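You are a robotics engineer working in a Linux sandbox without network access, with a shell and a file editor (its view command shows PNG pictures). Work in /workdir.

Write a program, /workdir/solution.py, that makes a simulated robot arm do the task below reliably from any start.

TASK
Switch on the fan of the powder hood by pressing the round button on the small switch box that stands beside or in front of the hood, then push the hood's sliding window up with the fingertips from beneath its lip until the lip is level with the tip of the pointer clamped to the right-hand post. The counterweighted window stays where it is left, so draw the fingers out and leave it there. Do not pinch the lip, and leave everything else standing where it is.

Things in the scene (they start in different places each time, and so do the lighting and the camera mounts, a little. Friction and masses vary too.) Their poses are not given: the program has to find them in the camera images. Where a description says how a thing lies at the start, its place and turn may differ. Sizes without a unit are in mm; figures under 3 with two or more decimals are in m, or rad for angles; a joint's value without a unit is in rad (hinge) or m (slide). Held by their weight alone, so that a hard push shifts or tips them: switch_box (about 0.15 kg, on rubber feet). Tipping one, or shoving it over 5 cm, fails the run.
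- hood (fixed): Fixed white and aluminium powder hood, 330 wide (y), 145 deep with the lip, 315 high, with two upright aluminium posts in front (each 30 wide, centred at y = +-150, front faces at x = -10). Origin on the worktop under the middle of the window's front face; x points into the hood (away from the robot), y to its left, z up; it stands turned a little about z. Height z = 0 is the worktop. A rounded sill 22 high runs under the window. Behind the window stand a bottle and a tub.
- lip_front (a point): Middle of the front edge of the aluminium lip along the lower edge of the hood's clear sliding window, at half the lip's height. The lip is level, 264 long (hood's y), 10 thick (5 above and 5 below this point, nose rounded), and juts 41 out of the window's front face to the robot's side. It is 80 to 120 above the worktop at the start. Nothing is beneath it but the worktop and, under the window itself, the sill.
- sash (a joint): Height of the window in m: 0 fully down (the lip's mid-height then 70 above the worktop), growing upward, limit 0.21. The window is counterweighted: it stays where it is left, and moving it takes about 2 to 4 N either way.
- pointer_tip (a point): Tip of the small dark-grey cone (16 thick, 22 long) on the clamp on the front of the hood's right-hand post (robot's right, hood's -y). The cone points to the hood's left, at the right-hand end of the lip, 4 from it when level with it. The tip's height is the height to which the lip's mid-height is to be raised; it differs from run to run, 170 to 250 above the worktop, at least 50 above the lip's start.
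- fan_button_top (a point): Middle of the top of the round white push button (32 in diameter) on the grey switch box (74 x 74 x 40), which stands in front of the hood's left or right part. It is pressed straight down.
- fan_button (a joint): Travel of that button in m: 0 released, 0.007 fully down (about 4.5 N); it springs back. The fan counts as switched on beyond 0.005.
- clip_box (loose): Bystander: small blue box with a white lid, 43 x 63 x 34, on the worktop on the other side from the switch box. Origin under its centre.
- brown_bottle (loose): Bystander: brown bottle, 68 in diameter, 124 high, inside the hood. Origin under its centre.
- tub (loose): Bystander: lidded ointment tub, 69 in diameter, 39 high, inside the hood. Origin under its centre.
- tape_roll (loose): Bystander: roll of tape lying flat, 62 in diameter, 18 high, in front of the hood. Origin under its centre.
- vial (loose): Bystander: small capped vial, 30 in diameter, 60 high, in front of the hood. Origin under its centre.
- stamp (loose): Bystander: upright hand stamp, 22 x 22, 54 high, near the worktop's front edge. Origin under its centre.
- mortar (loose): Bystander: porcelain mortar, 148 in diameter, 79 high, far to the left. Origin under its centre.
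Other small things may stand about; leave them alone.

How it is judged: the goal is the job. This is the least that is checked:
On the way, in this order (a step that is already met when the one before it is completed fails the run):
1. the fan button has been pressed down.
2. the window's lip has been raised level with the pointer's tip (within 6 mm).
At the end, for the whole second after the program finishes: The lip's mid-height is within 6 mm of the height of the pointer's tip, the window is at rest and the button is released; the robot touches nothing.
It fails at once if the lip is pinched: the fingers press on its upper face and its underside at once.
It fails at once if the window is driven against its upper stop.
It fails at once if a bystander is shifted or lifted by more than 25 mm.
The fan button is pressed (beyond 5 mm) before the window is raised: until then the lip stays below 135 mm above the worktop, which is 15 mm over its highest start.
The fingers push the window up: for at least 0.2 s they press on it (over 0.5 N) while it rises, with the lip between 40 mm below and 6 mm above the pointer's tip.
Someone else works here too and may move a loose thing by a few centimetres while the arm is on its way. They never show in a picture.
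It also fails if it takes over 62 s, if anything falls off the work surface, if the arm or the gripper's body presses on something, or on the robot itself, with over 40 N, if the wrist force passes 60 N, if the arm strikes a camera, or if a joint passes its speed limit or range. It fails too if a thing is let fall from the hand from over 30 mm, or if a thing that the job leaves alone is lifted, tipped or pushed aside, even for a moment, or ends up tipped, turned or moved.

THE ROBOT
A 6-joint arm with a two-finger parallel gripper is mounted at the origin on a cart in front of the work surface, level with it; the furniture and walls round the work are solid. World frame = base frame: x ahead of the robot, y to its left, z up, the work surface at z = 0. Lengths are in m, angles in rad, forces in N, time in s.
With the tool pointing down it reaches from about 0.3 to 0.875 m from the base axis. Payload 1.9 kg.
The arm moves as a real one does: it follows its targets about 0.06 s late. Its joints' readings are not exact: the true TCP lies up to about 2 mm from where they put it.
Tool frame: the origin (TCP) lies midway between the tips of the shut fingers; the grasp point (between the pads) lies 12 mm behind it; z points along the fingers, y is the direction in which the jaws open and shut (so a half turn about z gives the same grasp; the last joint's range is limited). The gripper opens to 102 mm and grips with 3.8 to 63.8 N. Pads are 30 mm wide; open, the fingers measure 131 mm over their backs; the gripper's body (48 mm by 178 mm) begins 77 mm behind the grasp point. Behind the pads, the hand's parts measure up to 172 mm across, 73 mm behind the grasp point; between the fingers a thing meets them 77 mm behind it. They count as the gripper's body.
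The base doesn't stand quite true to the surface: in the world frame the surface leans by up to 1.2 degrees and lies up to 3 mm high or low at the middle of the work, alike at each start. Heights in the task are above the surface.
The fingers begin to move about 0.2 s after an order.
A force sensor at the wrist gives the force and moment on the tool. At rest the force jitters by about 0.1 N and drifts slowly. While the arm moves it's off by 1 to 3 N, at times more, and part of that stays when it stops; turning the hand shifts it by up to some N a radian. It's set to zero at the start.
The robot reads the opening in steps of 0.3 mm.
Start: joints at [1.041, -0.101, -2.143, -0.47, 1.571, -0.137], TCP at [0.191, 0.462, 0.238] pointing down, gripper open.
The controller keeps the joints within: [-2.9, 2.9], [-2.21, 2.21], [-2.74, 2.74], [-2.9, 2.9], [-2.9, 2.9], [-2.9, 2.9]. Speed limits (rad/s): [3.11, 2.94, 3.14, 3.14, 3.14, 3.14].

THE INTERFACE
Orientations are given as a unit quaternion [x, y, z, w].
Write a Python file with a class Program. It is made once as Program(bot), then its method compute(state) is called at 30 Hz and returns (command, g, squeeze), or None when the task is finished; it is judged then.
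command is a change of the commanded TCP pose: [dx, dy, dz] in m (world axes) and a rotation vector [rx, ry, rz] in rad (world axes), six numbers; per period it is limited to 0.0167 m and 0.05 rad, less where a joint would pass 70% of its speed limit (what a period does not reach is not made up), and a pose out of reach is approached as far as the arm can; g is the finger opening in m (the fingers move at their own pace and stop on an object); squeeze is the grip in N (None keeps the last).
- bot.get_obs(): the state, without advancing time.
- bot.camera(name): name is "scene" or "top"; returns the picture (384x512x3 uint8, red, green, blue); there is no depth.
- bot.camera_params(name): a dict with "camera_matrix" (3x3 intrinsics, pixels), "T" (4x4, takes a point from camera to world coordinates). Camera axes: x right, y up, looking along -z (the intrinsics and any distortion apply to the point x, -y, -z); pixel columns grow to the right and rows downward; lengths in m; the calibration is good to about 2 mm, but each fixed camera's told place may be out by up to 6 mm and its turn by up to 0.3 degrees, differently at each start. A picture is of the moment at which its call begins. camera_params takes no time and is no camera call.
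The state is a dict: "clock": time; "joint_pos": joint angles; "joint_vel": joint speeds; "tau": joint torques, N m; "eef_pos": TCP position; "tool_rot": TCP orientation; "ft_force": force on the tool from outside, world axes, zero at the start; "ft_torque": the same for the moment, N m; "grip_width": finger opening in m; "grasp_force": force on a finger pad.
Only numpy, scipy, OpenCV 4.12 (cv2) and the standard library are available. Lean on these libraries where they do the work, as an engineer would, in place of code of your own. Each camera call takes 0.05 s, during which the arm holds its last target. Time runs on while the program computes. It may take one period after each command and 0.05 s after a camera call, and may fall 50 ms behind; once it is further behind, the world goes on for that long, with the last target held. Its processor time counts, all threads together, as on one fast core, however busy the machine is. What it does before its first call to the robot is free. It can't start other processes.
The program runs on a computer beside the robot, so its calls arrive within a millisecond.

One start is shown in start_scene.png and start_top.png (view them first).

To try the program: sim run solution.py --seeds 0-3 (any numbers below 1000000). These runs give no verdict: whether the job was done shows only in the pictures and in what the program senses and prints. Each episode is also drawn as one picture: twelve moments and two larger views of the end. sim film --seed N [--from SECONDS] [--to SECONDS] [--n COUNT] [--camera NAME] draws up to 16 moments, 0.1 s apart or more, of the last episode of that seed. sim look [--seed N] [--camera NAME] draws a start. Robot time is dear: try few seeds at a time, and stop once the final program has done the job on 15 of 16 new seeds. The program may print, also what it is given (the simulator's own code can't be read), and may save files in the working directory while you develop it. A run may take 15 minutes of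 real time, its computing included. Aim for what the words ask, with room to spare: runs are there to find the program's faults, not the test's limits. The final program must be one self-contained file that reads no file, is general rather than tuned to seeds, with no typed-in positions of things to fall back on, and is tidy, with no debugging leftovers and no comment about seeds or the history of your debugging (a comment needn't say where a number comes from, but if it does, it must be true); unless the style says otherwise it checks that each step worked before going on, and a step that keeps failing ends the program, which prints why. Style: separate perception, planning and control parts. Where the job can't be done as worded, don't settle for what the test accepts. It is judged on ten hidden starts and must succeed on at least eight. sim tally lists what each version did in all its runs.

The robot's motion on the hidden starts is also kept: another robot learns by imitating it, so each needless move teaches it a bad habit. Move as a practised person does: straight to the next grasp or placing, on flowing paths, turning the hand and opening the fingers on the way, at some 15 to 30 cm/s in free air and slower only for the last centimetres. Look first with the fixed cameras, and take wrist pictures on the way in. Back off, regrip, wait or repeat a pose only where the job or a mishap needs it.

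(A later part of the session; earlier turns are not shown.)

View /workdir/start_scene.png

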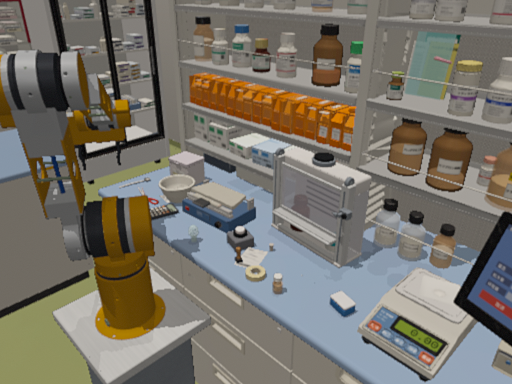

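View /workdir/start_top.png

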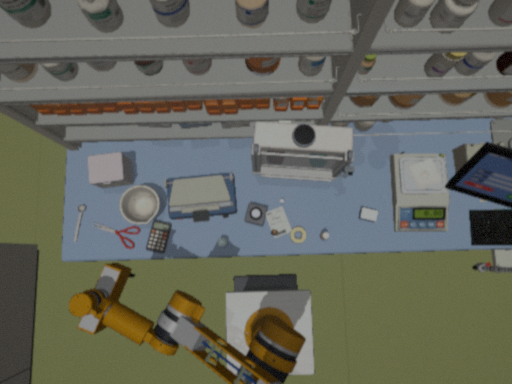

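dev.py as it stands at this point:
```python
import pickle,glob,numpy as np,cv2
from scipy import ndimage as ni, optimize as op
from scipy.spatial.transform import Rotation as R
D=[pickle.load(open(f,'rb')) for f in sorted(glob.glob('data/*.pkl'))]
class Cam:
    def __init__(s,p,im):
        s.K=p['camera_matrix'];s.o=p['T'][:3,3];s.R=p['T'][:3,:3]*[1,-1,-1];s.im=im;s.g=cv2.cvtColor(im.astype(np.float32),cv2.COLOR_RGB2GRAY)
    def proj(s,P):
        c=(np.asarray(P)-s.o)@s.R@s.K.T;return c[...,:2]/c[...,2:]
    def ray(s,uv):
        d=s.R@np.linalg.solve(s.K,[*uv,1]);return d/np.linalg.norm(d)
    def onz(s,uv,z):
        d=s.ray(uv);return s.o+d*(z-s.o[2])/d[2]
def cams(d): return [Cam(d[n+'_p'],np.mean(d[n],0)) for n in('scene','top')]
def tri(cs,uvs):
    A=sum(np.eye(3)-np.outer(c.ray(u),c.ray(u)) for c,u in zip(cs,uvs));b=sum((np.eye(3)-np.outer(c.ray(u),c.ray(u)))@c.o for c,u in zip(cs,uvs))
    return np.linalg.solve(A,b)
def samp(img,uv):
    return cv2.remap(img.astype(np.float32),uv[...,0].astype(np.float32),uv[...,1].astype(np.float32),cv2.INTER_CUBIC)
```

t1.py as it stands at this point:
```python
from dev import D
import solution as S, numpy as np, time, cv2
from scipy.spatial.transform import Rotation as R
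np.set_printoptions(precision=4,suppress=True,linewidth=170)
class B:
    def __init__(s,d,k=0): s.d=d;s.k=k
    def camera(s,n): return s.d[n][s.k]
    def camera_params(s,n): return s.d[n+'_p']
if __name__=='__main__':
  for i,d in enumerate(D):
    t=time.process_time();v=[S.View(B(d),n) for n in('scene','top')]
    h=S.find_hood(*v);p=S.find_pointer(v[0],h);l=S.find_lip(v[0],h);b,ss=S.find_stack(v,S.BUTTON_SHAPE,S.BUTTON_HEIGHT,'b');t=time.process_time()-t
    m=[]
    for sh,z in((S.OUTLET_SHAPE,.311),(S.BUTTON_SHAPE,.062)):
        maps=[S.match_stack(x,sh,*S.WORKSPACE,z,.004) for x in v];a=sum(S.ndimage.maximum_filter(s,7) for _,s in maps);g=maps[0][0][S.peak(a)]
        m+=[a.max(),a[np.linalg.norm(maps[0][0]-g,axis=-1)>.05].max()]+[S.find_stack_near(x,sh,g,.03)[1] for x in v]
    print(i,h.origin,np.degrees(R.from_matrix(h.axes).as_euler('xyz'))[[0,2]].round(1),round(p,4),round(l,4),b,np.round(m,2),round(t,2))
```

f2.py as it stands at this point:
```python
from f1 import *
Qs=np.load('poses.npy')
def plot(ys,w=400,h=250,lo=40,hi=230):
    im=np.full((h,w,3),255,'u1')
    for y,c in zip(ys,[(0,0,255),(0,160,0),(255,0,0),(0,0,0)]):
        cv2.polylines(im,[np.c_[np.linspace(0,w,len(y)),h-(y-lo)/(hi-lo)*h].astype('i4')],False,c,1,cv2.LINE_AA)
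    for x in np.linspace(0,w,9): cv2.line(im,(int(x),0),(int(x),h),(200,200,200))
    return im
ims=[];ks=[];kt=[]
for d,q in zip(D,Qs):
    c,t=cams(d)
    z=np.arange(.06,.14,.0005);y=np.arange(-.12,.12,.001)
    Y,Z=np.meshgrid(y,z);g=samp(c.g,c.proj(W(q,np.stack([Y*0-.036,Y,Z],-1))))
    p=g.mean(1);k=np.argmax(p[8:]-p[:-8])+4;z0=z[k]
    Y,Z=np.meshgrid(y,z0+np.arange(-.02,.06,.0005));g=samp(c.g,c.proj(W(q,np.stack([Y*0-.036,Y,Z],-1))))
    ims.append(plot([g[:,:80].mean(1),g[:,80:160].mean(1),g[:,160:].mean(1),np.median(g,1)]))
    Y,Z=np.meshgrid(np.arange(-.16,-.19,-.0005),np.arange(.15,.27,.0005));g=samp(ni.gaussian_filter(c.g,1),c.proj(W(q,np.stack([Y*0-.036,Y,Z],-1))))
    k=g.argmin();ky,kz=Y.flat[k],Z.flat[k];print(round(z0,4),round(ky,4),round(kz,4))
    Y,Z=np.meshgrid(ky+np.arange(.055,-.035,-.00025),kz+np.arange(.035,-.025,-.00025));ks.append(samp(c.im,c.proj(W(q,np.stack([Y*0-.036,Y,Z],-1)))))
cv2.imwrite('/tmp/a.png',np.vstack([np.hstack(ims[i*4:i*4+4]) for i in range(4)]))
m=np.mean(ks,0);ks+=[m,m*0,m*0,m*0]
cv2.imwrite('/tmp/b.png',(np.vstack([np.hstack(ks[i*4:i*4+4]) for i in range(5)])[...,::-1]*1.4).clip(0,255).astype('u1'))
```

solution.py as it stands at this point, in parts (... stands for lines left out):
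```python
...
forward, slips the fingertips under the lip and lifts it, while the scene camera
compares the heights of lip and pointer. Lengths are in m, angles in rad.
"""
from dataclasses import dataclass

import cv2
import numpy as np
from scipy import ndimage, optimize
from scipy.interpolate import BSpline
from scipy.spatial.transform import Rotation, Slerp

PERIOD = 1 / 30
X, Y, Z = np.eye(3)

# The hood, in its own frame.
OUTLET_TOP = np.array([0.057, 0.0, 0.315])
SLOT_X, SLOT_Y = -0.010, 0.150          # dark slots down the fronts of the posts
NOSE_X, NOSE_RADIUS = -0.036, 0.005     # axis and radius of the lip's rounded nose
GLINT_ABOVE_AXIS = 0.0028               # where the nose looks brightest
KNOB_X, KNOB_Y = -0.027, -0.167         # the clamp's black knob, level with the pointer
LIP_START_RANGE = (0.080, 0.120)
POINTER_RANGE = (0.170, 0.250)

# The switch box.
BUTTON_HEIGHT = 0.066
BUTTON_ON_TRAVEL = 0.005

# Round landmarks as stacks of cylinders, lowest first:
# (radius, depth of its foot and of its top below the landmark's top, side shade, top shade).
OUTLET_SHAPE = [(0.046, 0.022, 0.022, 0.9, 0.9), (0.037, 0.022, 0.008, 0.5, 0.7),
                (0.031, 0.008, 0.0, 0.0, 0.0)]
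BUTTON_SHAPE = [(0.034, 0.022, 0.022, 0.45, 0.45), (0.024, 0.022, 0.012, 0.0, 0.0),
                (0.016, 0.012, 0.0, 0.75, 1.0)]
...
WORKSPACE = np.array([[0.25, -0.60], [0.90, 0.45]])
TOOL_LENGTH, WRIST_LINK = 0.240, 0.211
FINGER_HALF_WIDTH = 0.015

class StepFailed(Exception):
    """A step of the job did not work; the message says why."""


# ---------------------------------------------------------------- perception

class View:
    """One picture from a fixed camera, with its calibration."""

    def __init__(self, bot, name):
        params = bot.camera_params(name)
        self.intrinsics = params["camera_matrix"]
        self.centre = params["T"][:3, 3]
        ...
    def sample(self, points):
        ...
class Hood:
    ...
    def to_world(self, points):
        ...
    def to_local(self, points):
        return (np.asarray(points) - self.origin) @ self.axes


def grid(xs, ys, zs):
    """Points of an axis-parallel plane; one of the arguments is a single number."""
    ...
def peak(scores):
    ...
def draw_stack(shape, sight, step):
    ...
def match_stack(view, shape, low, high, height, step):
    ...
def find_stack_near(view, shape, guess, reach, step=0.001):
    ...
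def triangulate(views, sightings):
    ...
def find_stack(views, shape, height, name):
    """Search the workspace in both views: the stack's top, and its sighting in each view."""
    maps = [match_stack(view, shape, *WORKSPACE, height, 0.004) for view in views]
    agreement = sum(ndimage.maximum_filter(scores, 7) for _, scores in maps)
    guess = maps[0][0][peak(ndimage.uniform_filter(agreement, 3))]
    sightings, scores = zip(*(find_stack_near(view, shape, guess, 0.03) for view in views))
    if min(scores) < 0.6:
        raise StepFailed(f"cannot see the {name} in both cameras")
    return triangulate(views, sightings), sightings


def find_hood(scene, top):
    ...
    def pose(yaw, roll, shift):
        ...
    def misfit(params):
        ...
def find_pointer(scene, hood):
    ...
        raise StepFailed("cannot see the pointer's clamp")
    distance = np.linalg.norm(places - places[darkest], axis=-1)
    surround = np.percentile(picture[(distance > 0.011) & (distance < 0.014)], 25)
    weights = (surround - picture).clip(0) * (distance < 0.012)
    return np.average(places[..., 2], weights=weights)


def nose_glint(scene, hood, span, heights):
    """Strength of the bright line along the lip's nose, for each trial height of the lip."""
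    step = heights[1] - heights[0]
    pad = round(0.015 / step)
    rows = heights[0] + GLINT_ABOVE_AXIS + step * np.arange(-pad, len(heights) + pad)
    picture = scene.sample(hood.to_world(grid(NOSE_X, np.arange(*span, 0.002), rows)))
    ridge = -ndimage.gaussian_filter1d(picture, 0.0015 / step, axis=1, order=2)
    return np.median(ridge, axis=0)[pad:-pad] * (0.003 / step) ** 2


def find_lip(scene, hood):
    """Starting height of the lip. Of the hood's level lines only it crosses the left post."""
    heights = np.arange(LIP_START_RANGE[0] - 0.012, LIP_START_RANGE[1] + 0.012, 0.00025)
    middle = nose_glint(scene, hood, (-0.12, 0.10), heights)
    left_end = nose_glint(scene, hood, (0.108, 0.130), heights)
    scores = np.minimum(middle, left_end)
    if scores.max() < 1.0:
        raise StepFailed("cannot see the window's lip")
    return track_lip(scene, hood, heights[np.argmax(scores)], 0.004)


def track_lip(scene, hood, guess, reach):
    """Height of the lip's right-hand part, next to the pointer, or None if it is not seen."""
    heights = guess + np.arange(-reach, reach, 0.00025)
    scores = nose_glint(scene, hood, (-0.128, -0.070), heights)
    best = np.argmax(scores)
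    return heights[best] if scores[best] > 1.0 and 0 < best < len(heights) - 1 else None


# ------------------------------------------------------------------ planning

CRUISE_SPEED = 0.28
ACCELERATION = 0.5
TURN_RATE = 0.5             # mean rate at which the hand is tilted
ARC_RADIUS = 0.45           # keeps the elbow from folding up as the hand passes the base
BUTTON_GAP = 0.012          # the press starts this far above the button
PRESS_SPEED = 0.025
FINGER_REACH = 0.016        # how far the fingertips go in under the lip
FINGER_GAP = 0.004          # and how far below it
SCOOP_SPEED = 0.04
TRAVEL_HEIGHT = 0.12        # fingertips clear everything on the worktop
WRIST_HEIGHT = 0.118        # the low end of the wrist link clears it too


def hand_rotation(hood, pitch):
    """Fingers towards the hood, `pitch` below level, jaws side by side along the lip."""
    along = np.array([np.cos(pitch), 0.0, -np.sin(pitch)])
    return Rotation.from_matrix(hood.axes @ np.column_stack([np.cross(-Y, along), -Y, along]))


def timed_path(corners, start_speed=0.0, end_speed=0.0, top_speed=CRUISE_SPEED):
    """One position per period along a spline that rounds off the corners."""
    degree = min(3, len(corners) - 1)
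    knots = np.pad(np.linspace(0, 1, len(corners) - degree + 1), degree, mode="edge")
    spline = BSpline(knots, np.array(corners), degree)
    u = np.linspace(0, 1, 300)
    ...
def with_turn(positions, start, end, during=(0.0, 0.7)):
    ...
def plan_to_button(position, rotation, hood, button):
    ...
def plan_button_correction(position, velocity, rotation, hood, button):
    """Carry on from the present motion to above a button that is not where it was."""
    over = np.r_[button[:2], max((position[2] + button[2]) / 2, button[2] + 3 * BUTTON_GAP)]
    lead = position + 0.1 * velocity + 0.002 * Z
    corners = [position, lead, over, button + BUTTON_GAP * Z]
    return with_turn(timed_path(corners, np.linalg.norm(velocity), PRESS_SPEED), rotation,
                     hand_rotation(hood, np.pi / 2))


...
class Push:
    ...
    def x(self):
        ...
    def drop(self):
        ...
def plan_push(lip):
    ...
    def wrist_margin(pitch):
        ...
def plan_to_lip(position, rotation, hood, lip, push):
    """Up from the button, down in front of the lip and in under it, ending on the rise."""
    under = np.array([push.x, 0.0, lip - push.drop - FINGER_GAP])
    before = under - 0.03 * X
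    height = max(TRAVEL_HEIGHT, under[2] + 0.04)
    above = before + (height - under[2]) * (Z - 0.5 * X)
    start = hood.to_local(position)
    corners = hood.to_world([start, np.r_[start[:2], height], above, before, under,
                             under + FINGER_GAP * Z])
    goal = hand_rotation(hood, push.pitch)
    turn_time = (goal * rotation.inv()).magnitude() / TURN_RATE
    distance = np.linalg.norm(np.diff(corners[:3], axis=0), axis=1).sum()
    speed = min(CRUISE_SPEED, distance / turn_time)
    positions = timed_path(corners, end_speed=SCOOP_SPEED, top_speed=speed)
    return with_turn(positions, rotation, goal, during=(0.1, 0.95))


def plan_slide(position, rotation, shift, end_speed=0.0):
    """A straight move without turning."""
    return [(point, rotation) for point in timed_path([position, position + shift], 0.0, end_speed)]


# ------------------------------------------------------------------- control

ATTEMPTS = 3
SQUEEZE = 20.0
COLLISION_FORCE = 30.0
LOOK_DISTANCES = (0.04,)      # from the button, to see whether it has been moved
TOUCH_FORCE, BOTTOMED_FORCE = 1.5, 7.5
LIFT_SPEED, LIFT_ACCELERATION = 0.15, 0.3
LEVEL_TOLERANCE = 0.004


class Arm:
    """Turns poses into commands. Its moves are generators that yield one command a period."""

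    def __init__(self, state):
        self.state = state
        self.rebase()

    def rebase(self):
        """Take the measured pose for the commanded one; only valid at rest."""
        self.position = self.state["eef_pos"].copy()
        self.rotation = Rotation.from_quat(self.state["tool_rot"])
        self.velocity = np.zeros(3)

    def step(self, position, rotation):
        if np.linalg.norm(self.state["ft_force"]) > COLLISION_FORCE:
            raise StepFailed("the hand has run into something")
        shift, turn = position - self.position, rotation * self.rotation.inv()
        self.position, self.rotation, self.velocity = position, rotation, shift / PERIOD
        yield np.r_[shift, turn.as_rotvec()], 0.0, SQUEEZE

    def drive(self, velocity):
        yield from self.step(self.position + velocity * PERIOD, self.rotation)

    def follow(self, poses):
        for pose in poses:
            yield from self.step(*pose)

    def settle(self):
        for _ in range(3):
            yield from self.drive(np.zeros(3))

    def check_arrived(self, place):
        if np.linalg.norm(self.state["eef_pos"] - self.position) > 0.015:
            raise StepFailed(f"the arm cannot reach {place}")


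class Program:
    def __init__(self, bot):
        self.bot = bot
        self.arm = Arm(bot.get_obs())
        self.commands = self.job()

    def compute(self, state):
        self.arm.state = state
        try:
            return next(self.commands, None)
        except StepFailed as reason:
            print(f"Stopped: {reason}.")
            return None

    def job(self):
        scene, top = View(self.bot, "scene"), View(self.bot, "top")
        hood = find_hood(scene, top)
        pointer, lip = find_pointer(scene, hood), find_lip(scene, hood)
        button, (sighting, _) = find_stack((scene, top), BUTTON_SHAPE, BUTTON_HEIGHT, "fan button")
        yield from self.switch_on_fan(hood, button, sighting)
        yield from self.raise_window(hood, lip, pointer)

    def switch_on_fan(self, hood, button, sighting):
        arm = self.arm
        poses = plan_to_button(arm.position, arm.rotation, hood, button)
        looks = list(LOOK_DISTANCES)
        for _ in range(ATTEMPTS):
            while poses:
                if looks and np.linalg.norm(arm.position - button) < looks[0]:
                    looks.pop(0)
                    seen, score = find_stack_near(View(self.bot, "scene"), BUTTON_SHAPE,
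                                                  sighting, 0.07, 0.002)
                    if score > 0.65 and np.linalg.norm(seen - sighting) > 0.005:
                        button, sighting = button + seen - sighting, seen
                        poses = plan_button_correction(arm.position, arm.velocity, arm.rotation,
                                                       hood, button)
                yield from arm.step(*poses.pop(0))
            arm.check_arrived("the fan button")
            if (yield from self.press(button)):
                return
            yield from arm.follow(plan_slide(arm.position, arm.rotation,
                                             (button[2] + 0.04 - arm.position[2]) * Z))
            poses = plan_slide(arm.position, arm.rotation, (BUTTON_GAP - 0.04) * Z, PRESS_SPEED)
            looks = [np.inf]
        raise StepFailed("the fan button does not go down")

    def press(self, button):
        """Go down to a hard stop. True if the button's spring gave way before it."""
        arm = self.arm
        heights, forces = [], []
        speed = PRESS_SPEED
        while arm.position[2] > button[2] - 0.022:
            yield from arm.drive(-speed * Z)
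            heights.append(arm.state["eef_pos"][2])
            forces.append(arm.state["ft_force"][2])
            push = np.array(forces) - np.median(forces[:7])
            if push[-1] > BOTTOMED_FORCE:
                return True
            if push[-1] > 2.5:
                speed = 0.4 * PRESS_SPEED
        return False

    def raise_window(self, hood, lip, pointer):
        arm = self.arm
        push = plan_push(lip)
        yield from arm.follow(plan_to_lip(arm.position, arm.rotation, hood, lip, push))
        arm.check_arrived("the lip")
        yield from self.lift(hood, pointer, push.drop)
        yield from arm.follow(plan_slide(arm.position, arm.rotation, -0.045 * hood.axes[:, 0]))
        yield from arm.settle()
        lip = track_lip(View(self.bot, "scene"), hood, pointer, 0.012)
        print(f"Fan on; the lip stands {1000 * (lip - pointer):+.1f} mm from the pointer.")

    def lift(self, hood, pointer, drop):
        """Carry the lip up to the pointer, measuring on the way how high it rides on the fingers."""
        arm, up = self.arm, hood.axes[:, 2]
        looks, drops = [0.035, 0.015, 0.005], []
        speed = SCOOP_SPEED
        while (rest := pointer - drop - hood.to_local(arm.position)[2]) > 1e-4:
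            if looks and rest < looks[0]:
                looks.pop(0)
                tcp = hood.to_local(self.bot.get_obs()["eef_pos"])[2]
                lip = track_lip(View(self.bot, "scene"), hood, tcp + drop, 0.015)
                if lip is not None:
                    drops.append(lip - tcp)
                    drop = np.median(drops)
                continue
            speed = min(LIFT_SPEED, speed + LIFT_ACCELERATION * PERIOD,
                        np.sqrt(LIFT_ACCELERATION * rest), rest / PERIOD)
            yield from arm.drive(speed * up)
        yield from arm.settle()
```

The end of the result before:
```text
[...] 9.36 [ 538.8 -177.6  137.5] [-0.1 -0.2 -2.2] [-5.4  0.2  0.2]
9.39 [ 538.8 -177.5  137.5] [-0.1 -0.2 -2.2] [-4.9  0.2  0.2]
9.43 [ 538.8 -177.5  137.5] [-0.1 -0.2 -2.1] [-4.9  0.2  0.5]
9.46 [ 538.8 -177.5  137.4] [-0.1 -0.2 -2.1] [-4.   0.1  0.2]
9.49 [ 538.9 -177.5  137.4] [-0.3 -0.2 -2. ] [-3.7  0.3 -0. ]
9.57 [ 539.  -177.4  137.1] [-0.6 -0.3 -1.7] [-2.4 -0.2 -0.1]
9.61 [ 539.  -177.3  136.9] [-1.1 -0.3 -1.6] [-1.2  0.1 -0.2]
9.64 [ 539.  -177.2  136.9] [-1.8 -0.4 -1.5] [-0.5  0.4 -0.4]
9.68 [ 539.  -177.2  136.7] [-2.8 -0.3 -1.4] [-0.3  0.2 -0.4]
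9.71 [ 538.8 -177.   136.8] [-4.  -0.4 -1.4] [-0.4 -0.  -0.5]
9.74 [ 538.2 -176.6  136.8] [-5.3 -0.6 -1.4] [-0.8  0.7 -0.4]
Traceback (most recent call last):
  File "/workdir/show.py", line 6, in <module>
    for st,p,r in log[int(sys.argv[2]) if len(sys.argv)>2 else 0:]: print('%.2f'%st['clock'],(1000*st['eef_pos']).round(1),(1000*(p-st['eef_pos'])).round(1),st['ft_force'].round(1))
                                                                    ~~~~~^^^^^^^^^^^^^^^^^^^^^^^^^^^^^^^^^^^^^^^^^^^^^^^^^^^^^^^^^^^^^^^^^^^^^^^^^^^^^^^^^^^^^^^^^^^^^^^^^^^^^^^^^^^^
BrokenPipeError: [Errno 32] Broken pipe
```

```bash
cd /workdir; cat > a1.py <<'E'
import pickle,sys,numpy as np,cv2,solution as S
from dev import Cam,samp
np.set_printoptions(precision=1,suppress=True,linewidth=170)
class B:
    def __init__(s,p): s.p=p
    def camera(s,n): return s.p[1]
    def camera_params(s,n): return s.p[2]
cols=[]
for f in sys.argv[1:]:
    log,pics,calls=pickle.load(open(f,'rb'))
    h=S.Hood(**[c[1] for c in calls if c[0]=='find_hood'][0]);p=[c[1] for c in calls if c[0]=='find_pointer'][0];l0=[c[1] for c in calls if c[0]=='find_lip'][0]
    pu=S.Push(**[c[1] for c in calls if c[0]=='plan_push'][0])
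    T=np.array([x[0]['clock'] for x in log]);P=h.to_local([x[0]['eef_pos'] for x in log]);F=np.array([x[0]['ft_force'] for x in log])
    k=np.argmax(F[:,2]>8);print(f,'button top local',P[k,2]*1000+7,'pointer',p,'lip0',l0,'pred drop',pu.drop,h.origin*1000)
    on=[i for i in range(k+30,len(T)) if F[i,0]-F[i-3,0]<-3 or F[i,2]-F[i-3,2]<-2 and P[i,0]>-.04][:1];print('onset',[(T[i],(l0-P[i-1:i+1,2])*1000) for i in on])
    ims=[]
    for pc in pics[3:]:
        t=h.to_local(pc[3]['eef_pos'])[2];v=S.View(B(pc),'scene');g=max(l0,t+pu.drop-.005)
        hs=g+np.arange(-.018,.018,.00025);sc=S.nose_glint(v,h,(-.128,-.075),hs);pk=[i for i in range(1,len(sc)-1) if sc[i]>max(sc[i-1],sc[i+1],1)]
        print('%.1f'%(t*1000),[(round(float((hs[i]-t)*1000),1),round(float(sc[i]))) for i in pk])
        Y,Z=np.meshgrid(np.arange(-.03,-.19,-.001),t+.03+np.arange(.05,-.035,-.001));c=Cam(pc[2],pc[1]);ims.append(samp(pc[1],c.proj(h.to_world(np.stack([Y*0-.036,Y,Z],-1))))*1.3)
    ims=(ims+[ims[0]*0]*30)[:24];cols+=[np.hstack(ims[i*6:i*6+6]) for i in range(4)]
cv2.imwrite('/tmp/a.png',cv2.resize(np.vstack(cols)[...,::-1].clip(0,255).astype('u1'),None,fx=1.8,fy=1.8,interpolation=cv2.INTER_CUBIC))
E
python3 a1.py logs/1799215384796.pkl logs/1799215390430.pkl
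```

View /tmp/a.png

```text
logs/1799215384796.pkl button top local 67.63572050219878 pointer 0.2383870849882607 lip0 0.11725000000000005 pred drop 0.02953150889349683 [611.3 -84.4  -2.7]
onset [(np.float64(7.8167), array([30.4, 29.8]))]
90.6 [(8.9, 1), (9.9, 1), (30.6, 22), (31.9, 21), (42.1, 27)]
97.4 [(12.8, 2), (13.3, 2), (30.8, 23), (41.8, 27)]
104.1 [(8.3, 2), (9.8, 1), (10.8, 1), (19.8, 5), (30.8, 25), (41.3, 26)]
110.8 [(18.0, 10), (18.5, 11), (30.8, 23), (31.8, 20), (41.3, 28)]
117.5 [(17.0, 10), (18.0, 11), (18.5, 11), (30.8, 22), (41.5, 29)]
124.1 [(7.3, 1), (8.0, 1), (9.0, 1), (18.3, 10), (30.8, 23), (40.8, 28), (41.5, 29)]
130.8 [(18.0, 10), (30.5, 24), (41.8, 30)]
137.5 [(18.5, 10), (30.3, 24), (30.8, 24), (41.5, 30)]
144.2 [(18.0, 10), (30.8, 24), (40.8, 28), (41.3, 28)]
150.8 [(18.5, 10), (30.3, 24), (41.0, 29)]
157.5 [(13.5, 33), (14.0, 31), (14.5, 28), (24.8, 7), (29.5, 24), (30.5, 24), (40.5, 28), (41.0, 28)]
164.2 [(7.0, 31), (18.0, 39), (18.5, 38), (30.3, 24), (40.0, 24), (40.8, 28), (41.8, 23)]
170.8 [(11.3, 29), (16.0, 13), (30.3, 26), (41.0, 31)]
177.5 [(9.0, 15), (12.8, 31), (13.5, 31), (23.5, 6), (24.3, 7), (25.3, 7), (26.3, 9), (30.0, 24), (40.5, 29), (41.5, 26)]
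184.2 [(17.5, 41), (30.0, 24), (40.3, 29)]
190.8 [(10.5, 32), (14.8, 15), (15.5, 14), (16.8, 14), (18.0, 12), (29.3, 26), (30.0, 26), (40.3, 31)]
197.5 [(8.3, 15), (12.0, 31), (12.5, 32), (22.8, 6), (23.3, 7), (23.8, 6), (24.5, 5), (25.0, 4), (30.0, 22), (40.0, 30)]
204.2 [(17.5, 39), (29.8, 25), (39.8, 31), (40.3, 31)]
209.2 [(11.3, 30), (12.0, 30), (17.0, 10), (18.0, 10), (30.3, 25), (39.8, 26), (40.3, 27), (41.0, 26), (41.5, 25)]
208.5 [(12.3, 29), (12.8, 30), (18.0, 11), (19.0, 10), (30.5, 25), (41.0, 27), (41.8, 26)]
logs/1799215390430.pkl button top local 69.79929416791978 pointer 0.17328408409317936 lip0 0.08700000000000002 pred drop 0.032169733056803644 [ 575.4 -183.2   -4.2]
onset [(np.float64(7.0083), array([16.1, 12.4]))]
60.3 [(12.9, 3), (13.7, 4), (14.2, 4), (26.2, 8), (26.7, 9)]
65.5 [(20.9, 9)]
70.9 [(18.7, 8)]
77.8 [(18.2, 9), (39.4, 1), (40.7, 1)]
84.6 [(18.2, 8)]
91.4 [(18.2, 9)]
98.2 [(18.7, 8), (39.7, 1), (40.4, 1)]
104.9 [(18.4, 8)]
111.6 [(18.7, 8), (41.2, 1)]
118.3 [(18.7, 8), (39.4, 1)]
125.0 [(18.4, 9), (36.9, 1)]
131.7 [(18.7, 9)]
141.6 [(18.9, 9), (19.4, 9)]
140.3 [(21.2, 9), (32.9, 1), (34.4, 1)]
```

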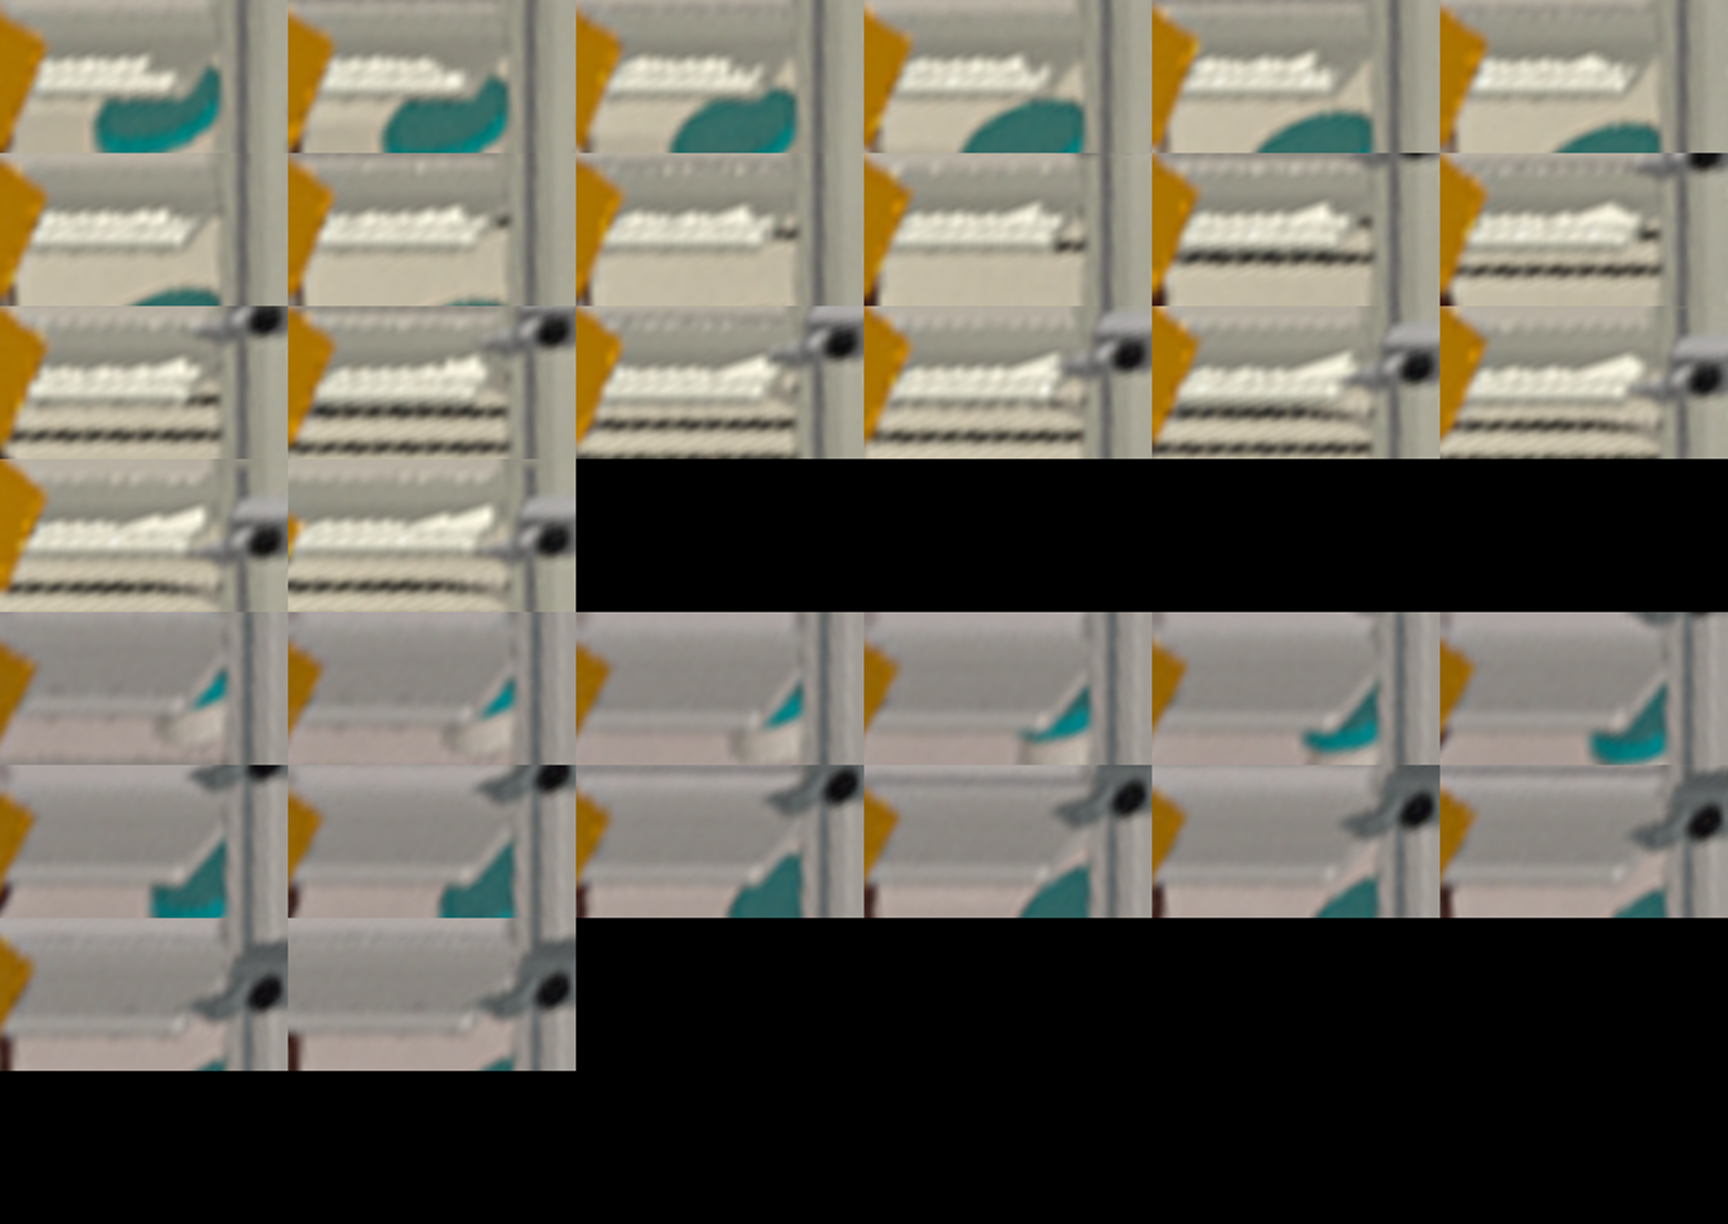

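```bash
cd /workdir; python3 - <<'E'
s=open('solution.py').read()
a=s.index("def nose_glint");b=s.index("# ------------------------------------------------------------------ planning")
s=s[:a]+'''def nose_glint(scene, hood, span, heights):
    """For each trial height of the lip, the strength of a bright line with dark just below it."""
    pad, below = round(0.015 / FINE_STEP), round(0.007 / FINE_STEP)
    rows = heights[0] + GLINT_ABOVE_AXIS + FINE_STEP * np.arange(-pad, len(heights) + pad)
    picture = scene.sample(hood.to_world(grid(NOSE_X, np.arange(*span, 0.002), rows)))
    width = 0.0018 / FINE_STEP
    ridge = -ndimage.gaussian_filter1d(picture, width, axis=1, order=2) * (2 * width) ** 2
    rise = picture - np.roll(picture, below, axis=1)
    ridge, rise = (ndimage.gaussian_filter1d(np.median(cue, axis=0), width / 2)[pad:-pad]
                   for cue in (ridge, rise))
    return ridge, np.minimum(ridge, rise)


def find_lip(scene, hood):
    """Starting height of the lip. Of the hood's level lines only it crosses the left post."""
    heights = np.arange(LIP_START_RANGE[0] - 0.012, LIP_START_RANGE[1] + 0.012, FINE_STEP)
    scores = np.minimum(nose_glint(scene, hood, (-0.120, 0.100), heights)[1],
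                        nose_glint(scene, hood, (0.110, 0.130), heights)[1])
    if scores.max() < MIN_GLINT:
        raise StepFailed("cannot see the window's lip")
    rough = heights[np.argmax(scores)]
    return track_lip(scene, hood, rough, 0.002) or rough


def track_lip(scene, hood, guess, doubt):
    """Height of the lip's right-hand part, by the pointer, or None if not seen near the guess."""
    heights = guess + np.arange(-2.5 * doubt, 2.5 * doubt, FINE_STEP)
    ridge, strength = nose_glint(scene, hood, (-0.128, -0.075), heights)
    lines = [i for i in signal.find_peaks(ridge)[0] if strength[i] > MIN_GLINT]
    likelihood = np.sqrt(strength.clip(0)) * np.exp(-0.5 * ((heights - guess) / doubt) ** 2)
    return heights[max(lines, key=lambda i: likelihood[i])] if lines else None


def find_load_step(heights, forces):
    """Height at which a rising hand took up a load, or None if the force shows no such step."""
    forces = np.asarray(forces)
    splits = np.arange(2, len(forces) - 1)
    steps = np.array([forces[:i].mean() - forces[i:].mean() for i in splits])
    best = np.argmax(steps * np.sqrt(splits * (len(forces) - splits)))
    return np.mean(heights[splits[best] - 1:splits[best] + 1]) if steps[best] > 1.2 else None


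def spring_gave_way(heights, forces):
    """Whether a press met a spring over the switch's travel before it came to a hard stop."""
    above_stop, forces = np.asarray(heights) - heights[-1], np.asarray(forces)
    sprung = forces[(above_stop > 0.001) & (above_stop < BUTTON_ON_TRAVEL)]
    free = forces[above_stop > BUTTON_TRAVEL + 0.001]
    return len(sprung) > 0 and np.median(sprung) - np.median(free if len(free) else forces[0]) > 1.2


'''+s[b:]
s=s.replace("from scipy import ndimage, optimize","from scipy import ndimage, optimize, signal")
s=s.replace("GLINT_ABOVE_AXIS = 0.0028 ","GLINT_ABOVE_AXIS = 0.0037 ")
s=s.replace("BUTTON_HEIGHT = 0.066\nBUTTON_ON_TRAVEL = 0.005","BUTTON_HEIGHT = 0.063\nBUTTON_TRAVEL, BUTTON_ON_TRAVEL = 0.007, 0.005")
s=s.replace("class View:","FINE_STEP = 0.00025\nMIN_GLINT = 1.5             # grey levels\n\n\nclass View:")
s=s.replace('''        return (np.asarray(points) - self.origin) @ self.axes
''','''        return (np.asarray(points) - self.origin) @ self.axes

    def shifted(self, shift):
        return Hood(self.to_world(shift), self.axes)
''')
s=s.replace("FINGER_REACH = 0.016","FINGER_REACH = 0.017").replace("FINGER_GAP = 0.004          # and how far below it","FINGER_GAP = 0.012          # and how far below it: meeting it sideways would jam them").replace("WRIST_HEIGHT = 0.118","WRIST_HEIGHT = 0.110").replace("SCOOP_SPEED = 0.04","SCOOP_SPEED = 0.05").replace("PRESS_SPEED = 0.025","PRESS_SPEED = 0.03")
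s=s.replace("under + FINGER_GAP * Z])","under + 0.003 * Z])").replace("before = under - 0.03 * X","before = under - 0.025 * X")
s=s.replace('''    over = np.r_[button[:2], max((position[2] + button[2]) / 2, button[2] + 3 * BUTTON_GAP)]
    lead = position + 0.1 * velocity + 0.002 * Z
''','''    lead = position + 0.08 * velocity - 0.002 * Z
    over = np.r_[button[:2], max(lead[2], button[2] + 2 * BUTTON_GAP)]
''')
s=s[:s.index("ATTEMPTS = 3")]+'''ATTEMPTS = 3
SQUEEZE = 20.0
ARM_LAG = 0.08
COLLISION_FORCE = 45.0
LAST_LOOK = 0.04            # distance from the button at which its place is checked again
SPRING_FORCE, BOTTOMED_FORCE = 2.0, 7.0
WEDGE_FORCE = 6.0           # sideways push of the lip above which the hand gives way
WEDGE_YIELD = 0.0003        # m/s per N
TAKE_UP = 0.014             # slow rise past the height at which the lip is expected
LIFT_SPEED, LIFT_ACCELERATION = 0.15, 0.3
LEVEL_TOLERANCE = 0.004


class Arm:
    """Turns poses into commands. Its moves are generators that yield one command a period."""

    def __init__(self, state):
        self.state = state
        self.position = state["eef_pos"].copy()
        self.rotation = Rotation.from_quat(state["tool_rot"])
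        self.velocity = np.zeros(3)

    @property
    def tcp(self):
        return self.state["eef_pos"]

    @property
    def force(self):
        return self.state["ft_force"]

    def step(self, position, rotation):
        if np.linalg.norm(self.force) > COLLISION_FORCE:
            raise StepFailed("the hand has run into something")
        shift, turn = position - self.position, rotation * self.rotation.inv()
        self.position, self.rotation, self.velocity = position, rotation, shift / PERIOD
        yield np.r_[shift, turn.as_rotvec()], 0.0, SQUEEZE

    def drive(self, velocity):
        yield from self.step(self.position + velocity * PERIOD, self.rotation)

    def follow(self, poses, until=lambda: False):
        for pose in poses:
            if until():
                return
            yield from self.step(*pose)

    def slide(self, shift):
        yield from self.follow(plan_slide(self.position, self.rotation, shift))

    def check_arrived(self, place):
        if np.linalg.norm(self.tcp - self.position) > 0.015:
            raise StepFailed(f"the arm cannot reach {place}")


class FanSwitch:
    """Presses the button, following the switch box if someone has moved it."""

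    def __init__(self, bot, arm, hood, button, sighting):
        self.bot, self.arm, self.hood = bot, arm, hood
        self.button, self.sighting = button, sighting

    def switch_on(self):
        """Returns where the button's top was felt to be."""
        arm = self.arm
        poses = iter(plan_to_button(arm.position, arm.rotation, self.hood, self.button))
        while np.linalg.norm(arm.position - self.button) > LAST_LOOK:
            yield from arm.step(*next(poses))
        for attempt in range(ATTEMPTS):
            if self.has_moved() or attempt > 0:
                poses = plan_button_correction(arm.position, arm.velocity, arm.rotation,
                                               self.hood, self.button)
            yield from arm.follow(poses)
            arm.check_arrived("the fan button")
            if (yield from self.press()):
                return arm.tcp + BUTTON_TRAVEL * Z
            yield from arm.slide((self.button[2] + 1.5 * LAST_LOOK - arm.position[2]) * Z)
        raise StepFailed("the fan button does not go down")

    def has_moved(self):
        """Look for the button again and update its place."""
        seen, score = find_stack_near(View(self.bot, "scene"), BUTTON_SHAPE, self.sighting,
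                                      reach=0.08, step=0.002)
        if score < MIN_MATCH or np.linalg.norm(seen - self.sighting) < 0.005:
            return False
        self.button, self.sighting = self.button + seen - self.sighting, seen
        return True

    def press(self):
        """Go straight down to a hard stop. True if that was the end of the button's travel."""
        arm, speed = self.arm, PRESS_SPEED
        heights, forces = [], []
        while arm.position[2] > self.button[2] - 0.025:
            yield from arm.drive(-speed * Z)
            heights.append(arm.tcp[2])
            forces.append(arm.force[2])
            push = forces[-1] - np.median(forces[:7])
            if push > BOTTOMED_FORCE:
                return spring_gave_way(heights, forces)
            speed = 0.4 * PRESS_SPEED if push > SPRING_FORCE else PRESS_SPEED
        return False


class Window:
    """Pushes the window up to the pointer. Heights are those the scene camera sees on the hood."""

    def __init__(self, bot, arm, hood, lip, pointer):
        self.bot, self.arm, self.hood = bot, arm, hood
        self.lip, self.pointer = lip, pointer
        self.inward, _, self.up = hood.axes.T
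        self.drop = None    # how far the lip rides above the TCP, once measured

    def raise_to_pointer(self, height_error):
        """`height_error` is how much higher the hood stands than the cameras say."""
        arm, push = self.arm, plan_push(self.lip)
        target = self.hood.shifted(height_error * Z)
        for _ in range(ATTEMPTS):
            yield from arm.follow(plan_to_lip(arm.position, arm.rotation, target, self.lip, push),
                                  until=lambda: self.wedge_force() > 2 * WEDGE_FORCE)
            arm.check_arrived("the lip")
            if self.drop is None:
                yield from self.take_up(push.drop - height_error)
            if self.drop is None:
                yield from arm.slide(-0.045 * self.inward)
                target = target.shifted(0.006 * X)
                continue
            yield from self.lift()
            yield from arm.slide(-0.045 * self.inward)
            self.lip = track_lip(View(self.bot, "scene"), self.hood, self.pointer, 0.003)
            if self.lip is None:
                raise StepFailed("cannot see the lip beside the pointer")
            if self.lip > self.pointer + LEVEL_TOLERANCE:
                raise StepFailed("the window has gone past the pointer")
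            if self.lip > self.pointer - LEVEL_TOLERANCE:
                return
            self.drop -= self.pointer - self.lip
        raise StepFailed("the window does not come up to the pointer")

    def height(self):
        return self.hood.to_local(self.arm.tcp)[2]

    def wedge_force(self):
        return -self.arm.force @ self.inward

    def rise(self, speed):
        give = WEDGE_YIELD * max(0.0, self.wedge_force() - WEDGE_FORCE)
        yield from self.arm.drive(speed * self.up - give * self.inward)

    def measure_drop(self, guess, doubt):
        self.arm.state = self.bot.get_obs()
        lip = track_lip(View(self.bot, "scene"), self.hood, self.height() + guess, doubt)
        return None if lip is None else lip - self.height()

    def take_up(self, expected_drop):
        """Rise slowly into the lip; if the window comes along, measure how it rides."""
        heights, forces = [], []
        while len(heights) < 4 or self.height() < self.lip - expected_drop + TAKE_UP:
            yield from self.rise(SCOOP_SPEED)
            heights.append(self.height())
            forces.append(self.arm.force[2])
        contact = find_load_step(heights, forces)
        felt_drop = None if contact is None else self.lip - contact
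        drop = self.measure_drop(felt_drop or expected_drop, 0.006) or felt_drop
        if drop is not None and self.height() + drop > self.lip + 0.002:
            self.drop = drop

    def lift(self):
        """Carry the lip up to the pointer, with another look shortly before it gets there."""
        speed, looked = SCOOP_SPEED, False
        while (rest := self.pointer - self.drop - self.height() - ARM_LAG * speed) > 0.0003:
            if rest < 0.005 and not looked:
                drop, looked = self.measure_drop(self.drop, 0.003), True
                self.drop = (self.drop + (drop or self.drop)) / 2
                continue
            speed = min(LIFT_SPEED, speed + LIFT_ACCELERATION * PERIOD,
                        np.sqrt(LIFT_ACCELERATION * rest), rest / (1.5 * ARM_LAG))
            yield from self.rise(speed)


class Program:
    def __init__(self, bot):
        self.bot = bot
        self.arm = Arm(bot.get_obs())
        self.commands = self.job()

    def compute(self, state):
        self.arm.state = state
        try:
            return next(self.commands, None)
        except StepFailed as reason:
            print(f"Stopped: {reason}.")
            return None

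    def job(self):
        scene, top = View(self.bot, "scene"), View(self.bot, "top")
        hood = find_hood(scene, top)
        button, (sighting, _) = find_stack((scene, top), BUTTON_SHAPE, BUTTON_HEIGHT, "fan button")
        window = Window(self.bot, self.arm, hood, find_lip(scene, hood), find_pointer(scene, hood))

        touched = yield from FanSwitch(self.bot, self.arm, hood, button, sighting).switch_on()
        # Box and hood share the worktop, so the press shows how far out the cameras' heights are.
        yield from window.raise_to_pointer(hood.to_local(touched)[2] - BUTTON_HEIGHT)
        print(f"Fan on; lip seen {1000 * (window.lip - window.pointer):+.1f} mm from the pointer.")
'''
s=s.replace("MIN_GLINT = 1.5 ","MIN_MATCH = 0.65            # normalised correlation\nMIN_GLINT = 1.5 ").replace("min(scores) < 0.6:","min(scores) < MIN_MATCH:")
s=s.replace('''def plan_slide(position, rotation, shift, end_speed=0.0):''','''def plan_slide(position, rotation, shift):''').replace("timed_path([position, position + shift], 0.0, end_speed)","timed_path([position, position + shift])")
open('solution.py','w').write(s)
w=open('wrap.txt').read().replace("'plan_push')","'plan_push', 'find_load_step', 'spring_gave_way')")
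w=w.replace("print(f)","""print(f)
            c=lambda n:[x[1] for x in _calls if x[0]==n]
            h=Hood(**c('find_hood')[0]);F=np.array([x[0]['ft_force'] for x in s.log]);P=h.to_local([x[0]['eef_pos'] for x in s.log]);k=np.argmax(F[:,2]>6.5)
            m=lambda v:None if v is None else round(1000*float(v),1)
            if c('plan_push'):
                pu=Push(**c('plan_push')[0]);l0=c('find_lip')[0];e=P[k,2]+.007-BUTTON_HEIGHT
                print('lip0',m(l0),'ptr',m(c('find_pointer')[0]),'pitch',round(np.degrees(pu.pitch)),'zerr',m(e),'drop exp',m(pu.drop-e),'felt',[m(x and l0-x) for x in c('find_load_step')],'seen',[m(l and l-h.to_local(p[3]['eef_pos'])[2]) for l,p in zip(c('track_lip')[1:],s.bot.pics[-len(c('track_lip'))+1:])])
            b=c('find_stack')[1];print('button',b[0].round(3),'z err',m(b[0][2]-s.log[k][0]['eef_pos'][2]-.007),'relook',[((1000*(x[0]-b[1][0])[:2]).round(),round(float(x[1]),2)) for x in c('find_stack_near')[4:]],'Fmax after',np.abs(F[k+15:]).max(0).round(1))""")
open('wrap.txt','w').write(w)
E
python3 t1.py | cut -c1-100; python3 t2.py | tail -2
sed -i 's/sc=S.nose_glint(v,h,(-.128,-.075),hs);/sc,sg=S.nose_glint(v,h,(-.128,-.075),hs);/; s/round(float(sc\[i\]))/round(float(sg[i]))/' a1.py; python3 a1.py logs/1799215384796.pkl logs/1799215390430.pkl logs/1799215238536.pkl
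cat > o.py <<'E'
import pickle,numpy as np,cv2
from dev import *
l,im=pickle.load(open('probe.pkl','rb'));out=[]
for i in im[:3]:
    q=i['st']['joint_pos'];Rz=R.from_euler('z',q[0]);w=np.array([.3561*np.sin(q[1])+.3591*np.sin(q[1]-q[2]),0,.287+.3561*np.cos(q[1])+.3591*np.cos(q[1]-q[2])])
    c=Cam(i['scene'][1],i['scene'][0]);u=c.proj(Rz.apply(w)).astype(int);a=cv2.resize(c.im[u[1]-45:u[1]+45,u[0]-45:u[0]+45,::-1],None,fx=6,fy=6,interpolation=cv2.INTER_CUBIC)
    t=np.linspace(0,6.3,40)
    for y in(-.07,0,.068):
        p=(c.proj(Rz.apply(w+np.c_[.04*np.cos(t),t*0+y,.04*np.sin(t)]))-u+45.5)*6;cv2.polylines(a,[p.astype('i4')],False,(255,0,0),1)
    out.append(a)
cv2.imwrite('/tmp/b.png',np.hstack(out))
E
python3 o.py
```

View /tmp/b.png

```text
0 [ 0.6113 -0.0844 -0.0027] [-0.6  5. ] 0.2384 0.1168 [ 0.422  -0.3454  0.0673] [1.83 1.21 0.92 0.94
1 [ 0.6206 -0.1645  0.0004] [-0.5 -5.1] 0.2142 0.089 [ 0.4523 -0.0005  0.0659] [1.85 1.3  0.93 0.95 
2 [ 0.6048 -0.1524  0.0002] [-0.7 -4.1] 0.1762 0.098 [ 0.3586 -0.4011  0.0678] [1.85 1.24 0.94 0.93 
3 [ 0.5898 -0.2535  0.0023] [-1.1  1.2] 0.2025 0.1023 [0.4293 0.0662 0.0644] [1.8  1.3  0.92 0.94 1.
4 [ 0.6202 -0.1018 -0.0006] [-1.1 -2.1] 0.1979 0.1098 [0.4414 0.0544 0.0632] [1.82 1.34 0.9  0.94 1.
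5 [ 0.6078 -0.1896  0.0018] [-0.7 -4.6] 0.176 0.0983 [ 0.3787 -0.3738  0.0709] [1.85 1.24 0.93 0.94 
6 [ 0.6106 -0.1551  0.0064] [-0.7 -1.2] 0.2212 0.1148 [ 0.4476 -0.0524  0.0725] [1.79 1.22 0.93 0.93
7 [ 0.5849 -0.0784 -0.0047] [-0.6  4.8] 0.1705 0.0915 [ 0.4114 -0.3041  0.0645] [1.79 1.3  0.85 0.94
8 [ 0.6273 -0.1565  0.0032] [-0.5  4.2] 0.2341 0.0998 [ 0.4579 -0.31    0.0695] [1.75 1.31 0.91 0.88
9 [ 0.6044 -0.0847  0.0027] [-1.2  3. ] 0.2042 0.1085 [ 0.4577 -0.3737  0.0757] [1.86 1.29 0.91 0.96
10 [ 0.6127 -0.1534  0.0053] [-0.7 -4.6] 0.2482 0.1003 [ 0.4372 -0.3337  0.0729] [1.85 1.22 0.94 0.9
11 [ 0.5754 -0.1832 -0.0042] [-0.9 -5.1] 0.1733 0.086 [ 0.4851 -0.047   0.062 ] [1.81 1.17 0.91 0.94
12 [ 0.5791 -0.0955 -0.0038] [-1.   2.7] 0.2329 0.0945 [0.4282 0.0477 0.059 ] [1.85 1.3  0.91 0.96 1
13 [ 0.6272 -0.0933 -0.    ] [-1.  -2.3] 0.2139 0.0943 [ 0.4018 -0.3916  0.0681] [1.82 1.3  0.91 0.9
14 [ 0.6229 -0.1474  0.0022] [-0.7  4.8] 0.2284 0.0853 [ 0.4818 -0.2761  0.0711] [1.84 1.24 0.94 0.9
15 [ 0.6215 -0.1024 -0.0029] [-0.6 -5. ] 0.2249 0.096 [0.4513 0.0452 0.0624] [1.81 1.28 0.92 0.93 1.
[ 2.633  0.665 -2.642 -1.128  0.318  2.033  0.702 -2.691 -2.612  0.112  2.067  0.707 -2.664 -2.581  0.114 47.157  0.02   0.092  0.     0.     0.011]
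[ 4.367  0.982 -2.33  -0.856  0.318  2.567  1.797 -2.204 -1.905  0.148  2.233  1.139 -2.271 -1.894  0.149 55.186  0.022  1.     0.23   0.012  0.019]
logs/1799215384796.pkl button top local 67.63572050219878 pointer 0.2383870849882607 lip0 0.11725000000000005 pred drop 0.030622021096519174 [611.3 -84.4  -2.7]
onset [(np.float64(7.8167), array([30.4, 29.8]))]
90.6 [(29.6, 27), (40.9, -5)]
97.4 [(11.6, 0), (29.6, 27), (40.6, 0)]
104.1 [(18.4, 3), (29.9, 28), (40.4, -2)]
110.8 [(17.4, 7), (30.1, 25), (40.4, -4)]
117.5 [(16.6, 3), (30.1, 25), (40.4, -1)]
124.1 [(7.9, 1), (16.9, -1), (29.9, 25), (40.1, -2)]
130.8 [(17.1, -2), (29.6, 26), (40.4, 2)]
137.5 [(17.1, -1), (29.9, 26), (40.4, 4)]
144.2 [(17.1, -1), (29.6, 27), (39.9, 0)]
150.8 [(17.1, -1), (29.6, 27), (39.9, 3)]
157.5 [(12.4, -7), (28.4, 30), (39.9, 1)]
164.2 [(17.6, 45), (29.6, 26), (39.9, 2)]
170.8 [(11.1, 34), (29.4, 29), (39.9, 3)]
177.5 [(11.6, -2), (28.9, 28), (39.4, 1)]
184.2 [(16.9, 49), (29.4, 26), (39.1, -3)]
190.8 [(10.4, 36), (28.9, 30), (39.4, 4)]
197.5 [(10.9, -1), (28.9, 26), (38.9, -2)]
204.2 [(16.6, 46), (29.4, 27), (38.9, -1)]
209.2 [(11.4, 36), (29.4, 27), (39.4, -2)]
208.5 [(12.1, 35), (30.1, 27), (40.1, -3)]
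logs/1799215390430.pkl button top local 69.79929416791978 pointer 0.17328408409317936 lip0 0.08700000000000002 pred drop 0.033518911423304945 [ 575.4 -183.2   -4.2]
onset [(np.float64(7.0083), array([16.1, 12.4]))]
60.3 [(12.8, -2), (25.8, 7)]
65.5 [(20.3, 7)]
70.9 [(17.8, 6)]
77.8 [(17.3, 7), (39.3, 1)]
84.6 [(17.5, 7)]
91.4 [(17.5, 6)]
98.2 [(17.5, 6), (38.8, 1)]
104.9 [(17.5, 6)]
111.6 [(17.8, 3)]
118.3 [(17.8, 4), (38.0, 1)]
125.0 [(17.5, 4), (36.0, 1)]
131.7 [(17.8, 5)]
141.6 [(18.5, 6)]
140.3 [(20.0, 5), (32.8, -1)]
logs/1799215238536.pkl button top local 64.0667027077389 pointer 0.21417900563670306 lip0 0.08975000000000002 pred drop 0.033202681675747386 [ 620.6 -164.5    0.4]
onset [(np.float64(6.0417), array([34.8, 32.6]))]
120.3 [(11.7, 40), (26.0, 0), (30.7, 1)]
143.1 [(20.0, 0), (34.0, 34), (45.5, 12)]
160.5 [(12.0, -5), (23.7, 18), (34.0, 34), (45.5, 12)]
173.5 [(12.0, 29), (17.5, 13), (33.5, 38), (45.5, 13)]
181.1 [(10.7, 3), (22.7, 28), (34.2, 35), (45.7, 13)]
```

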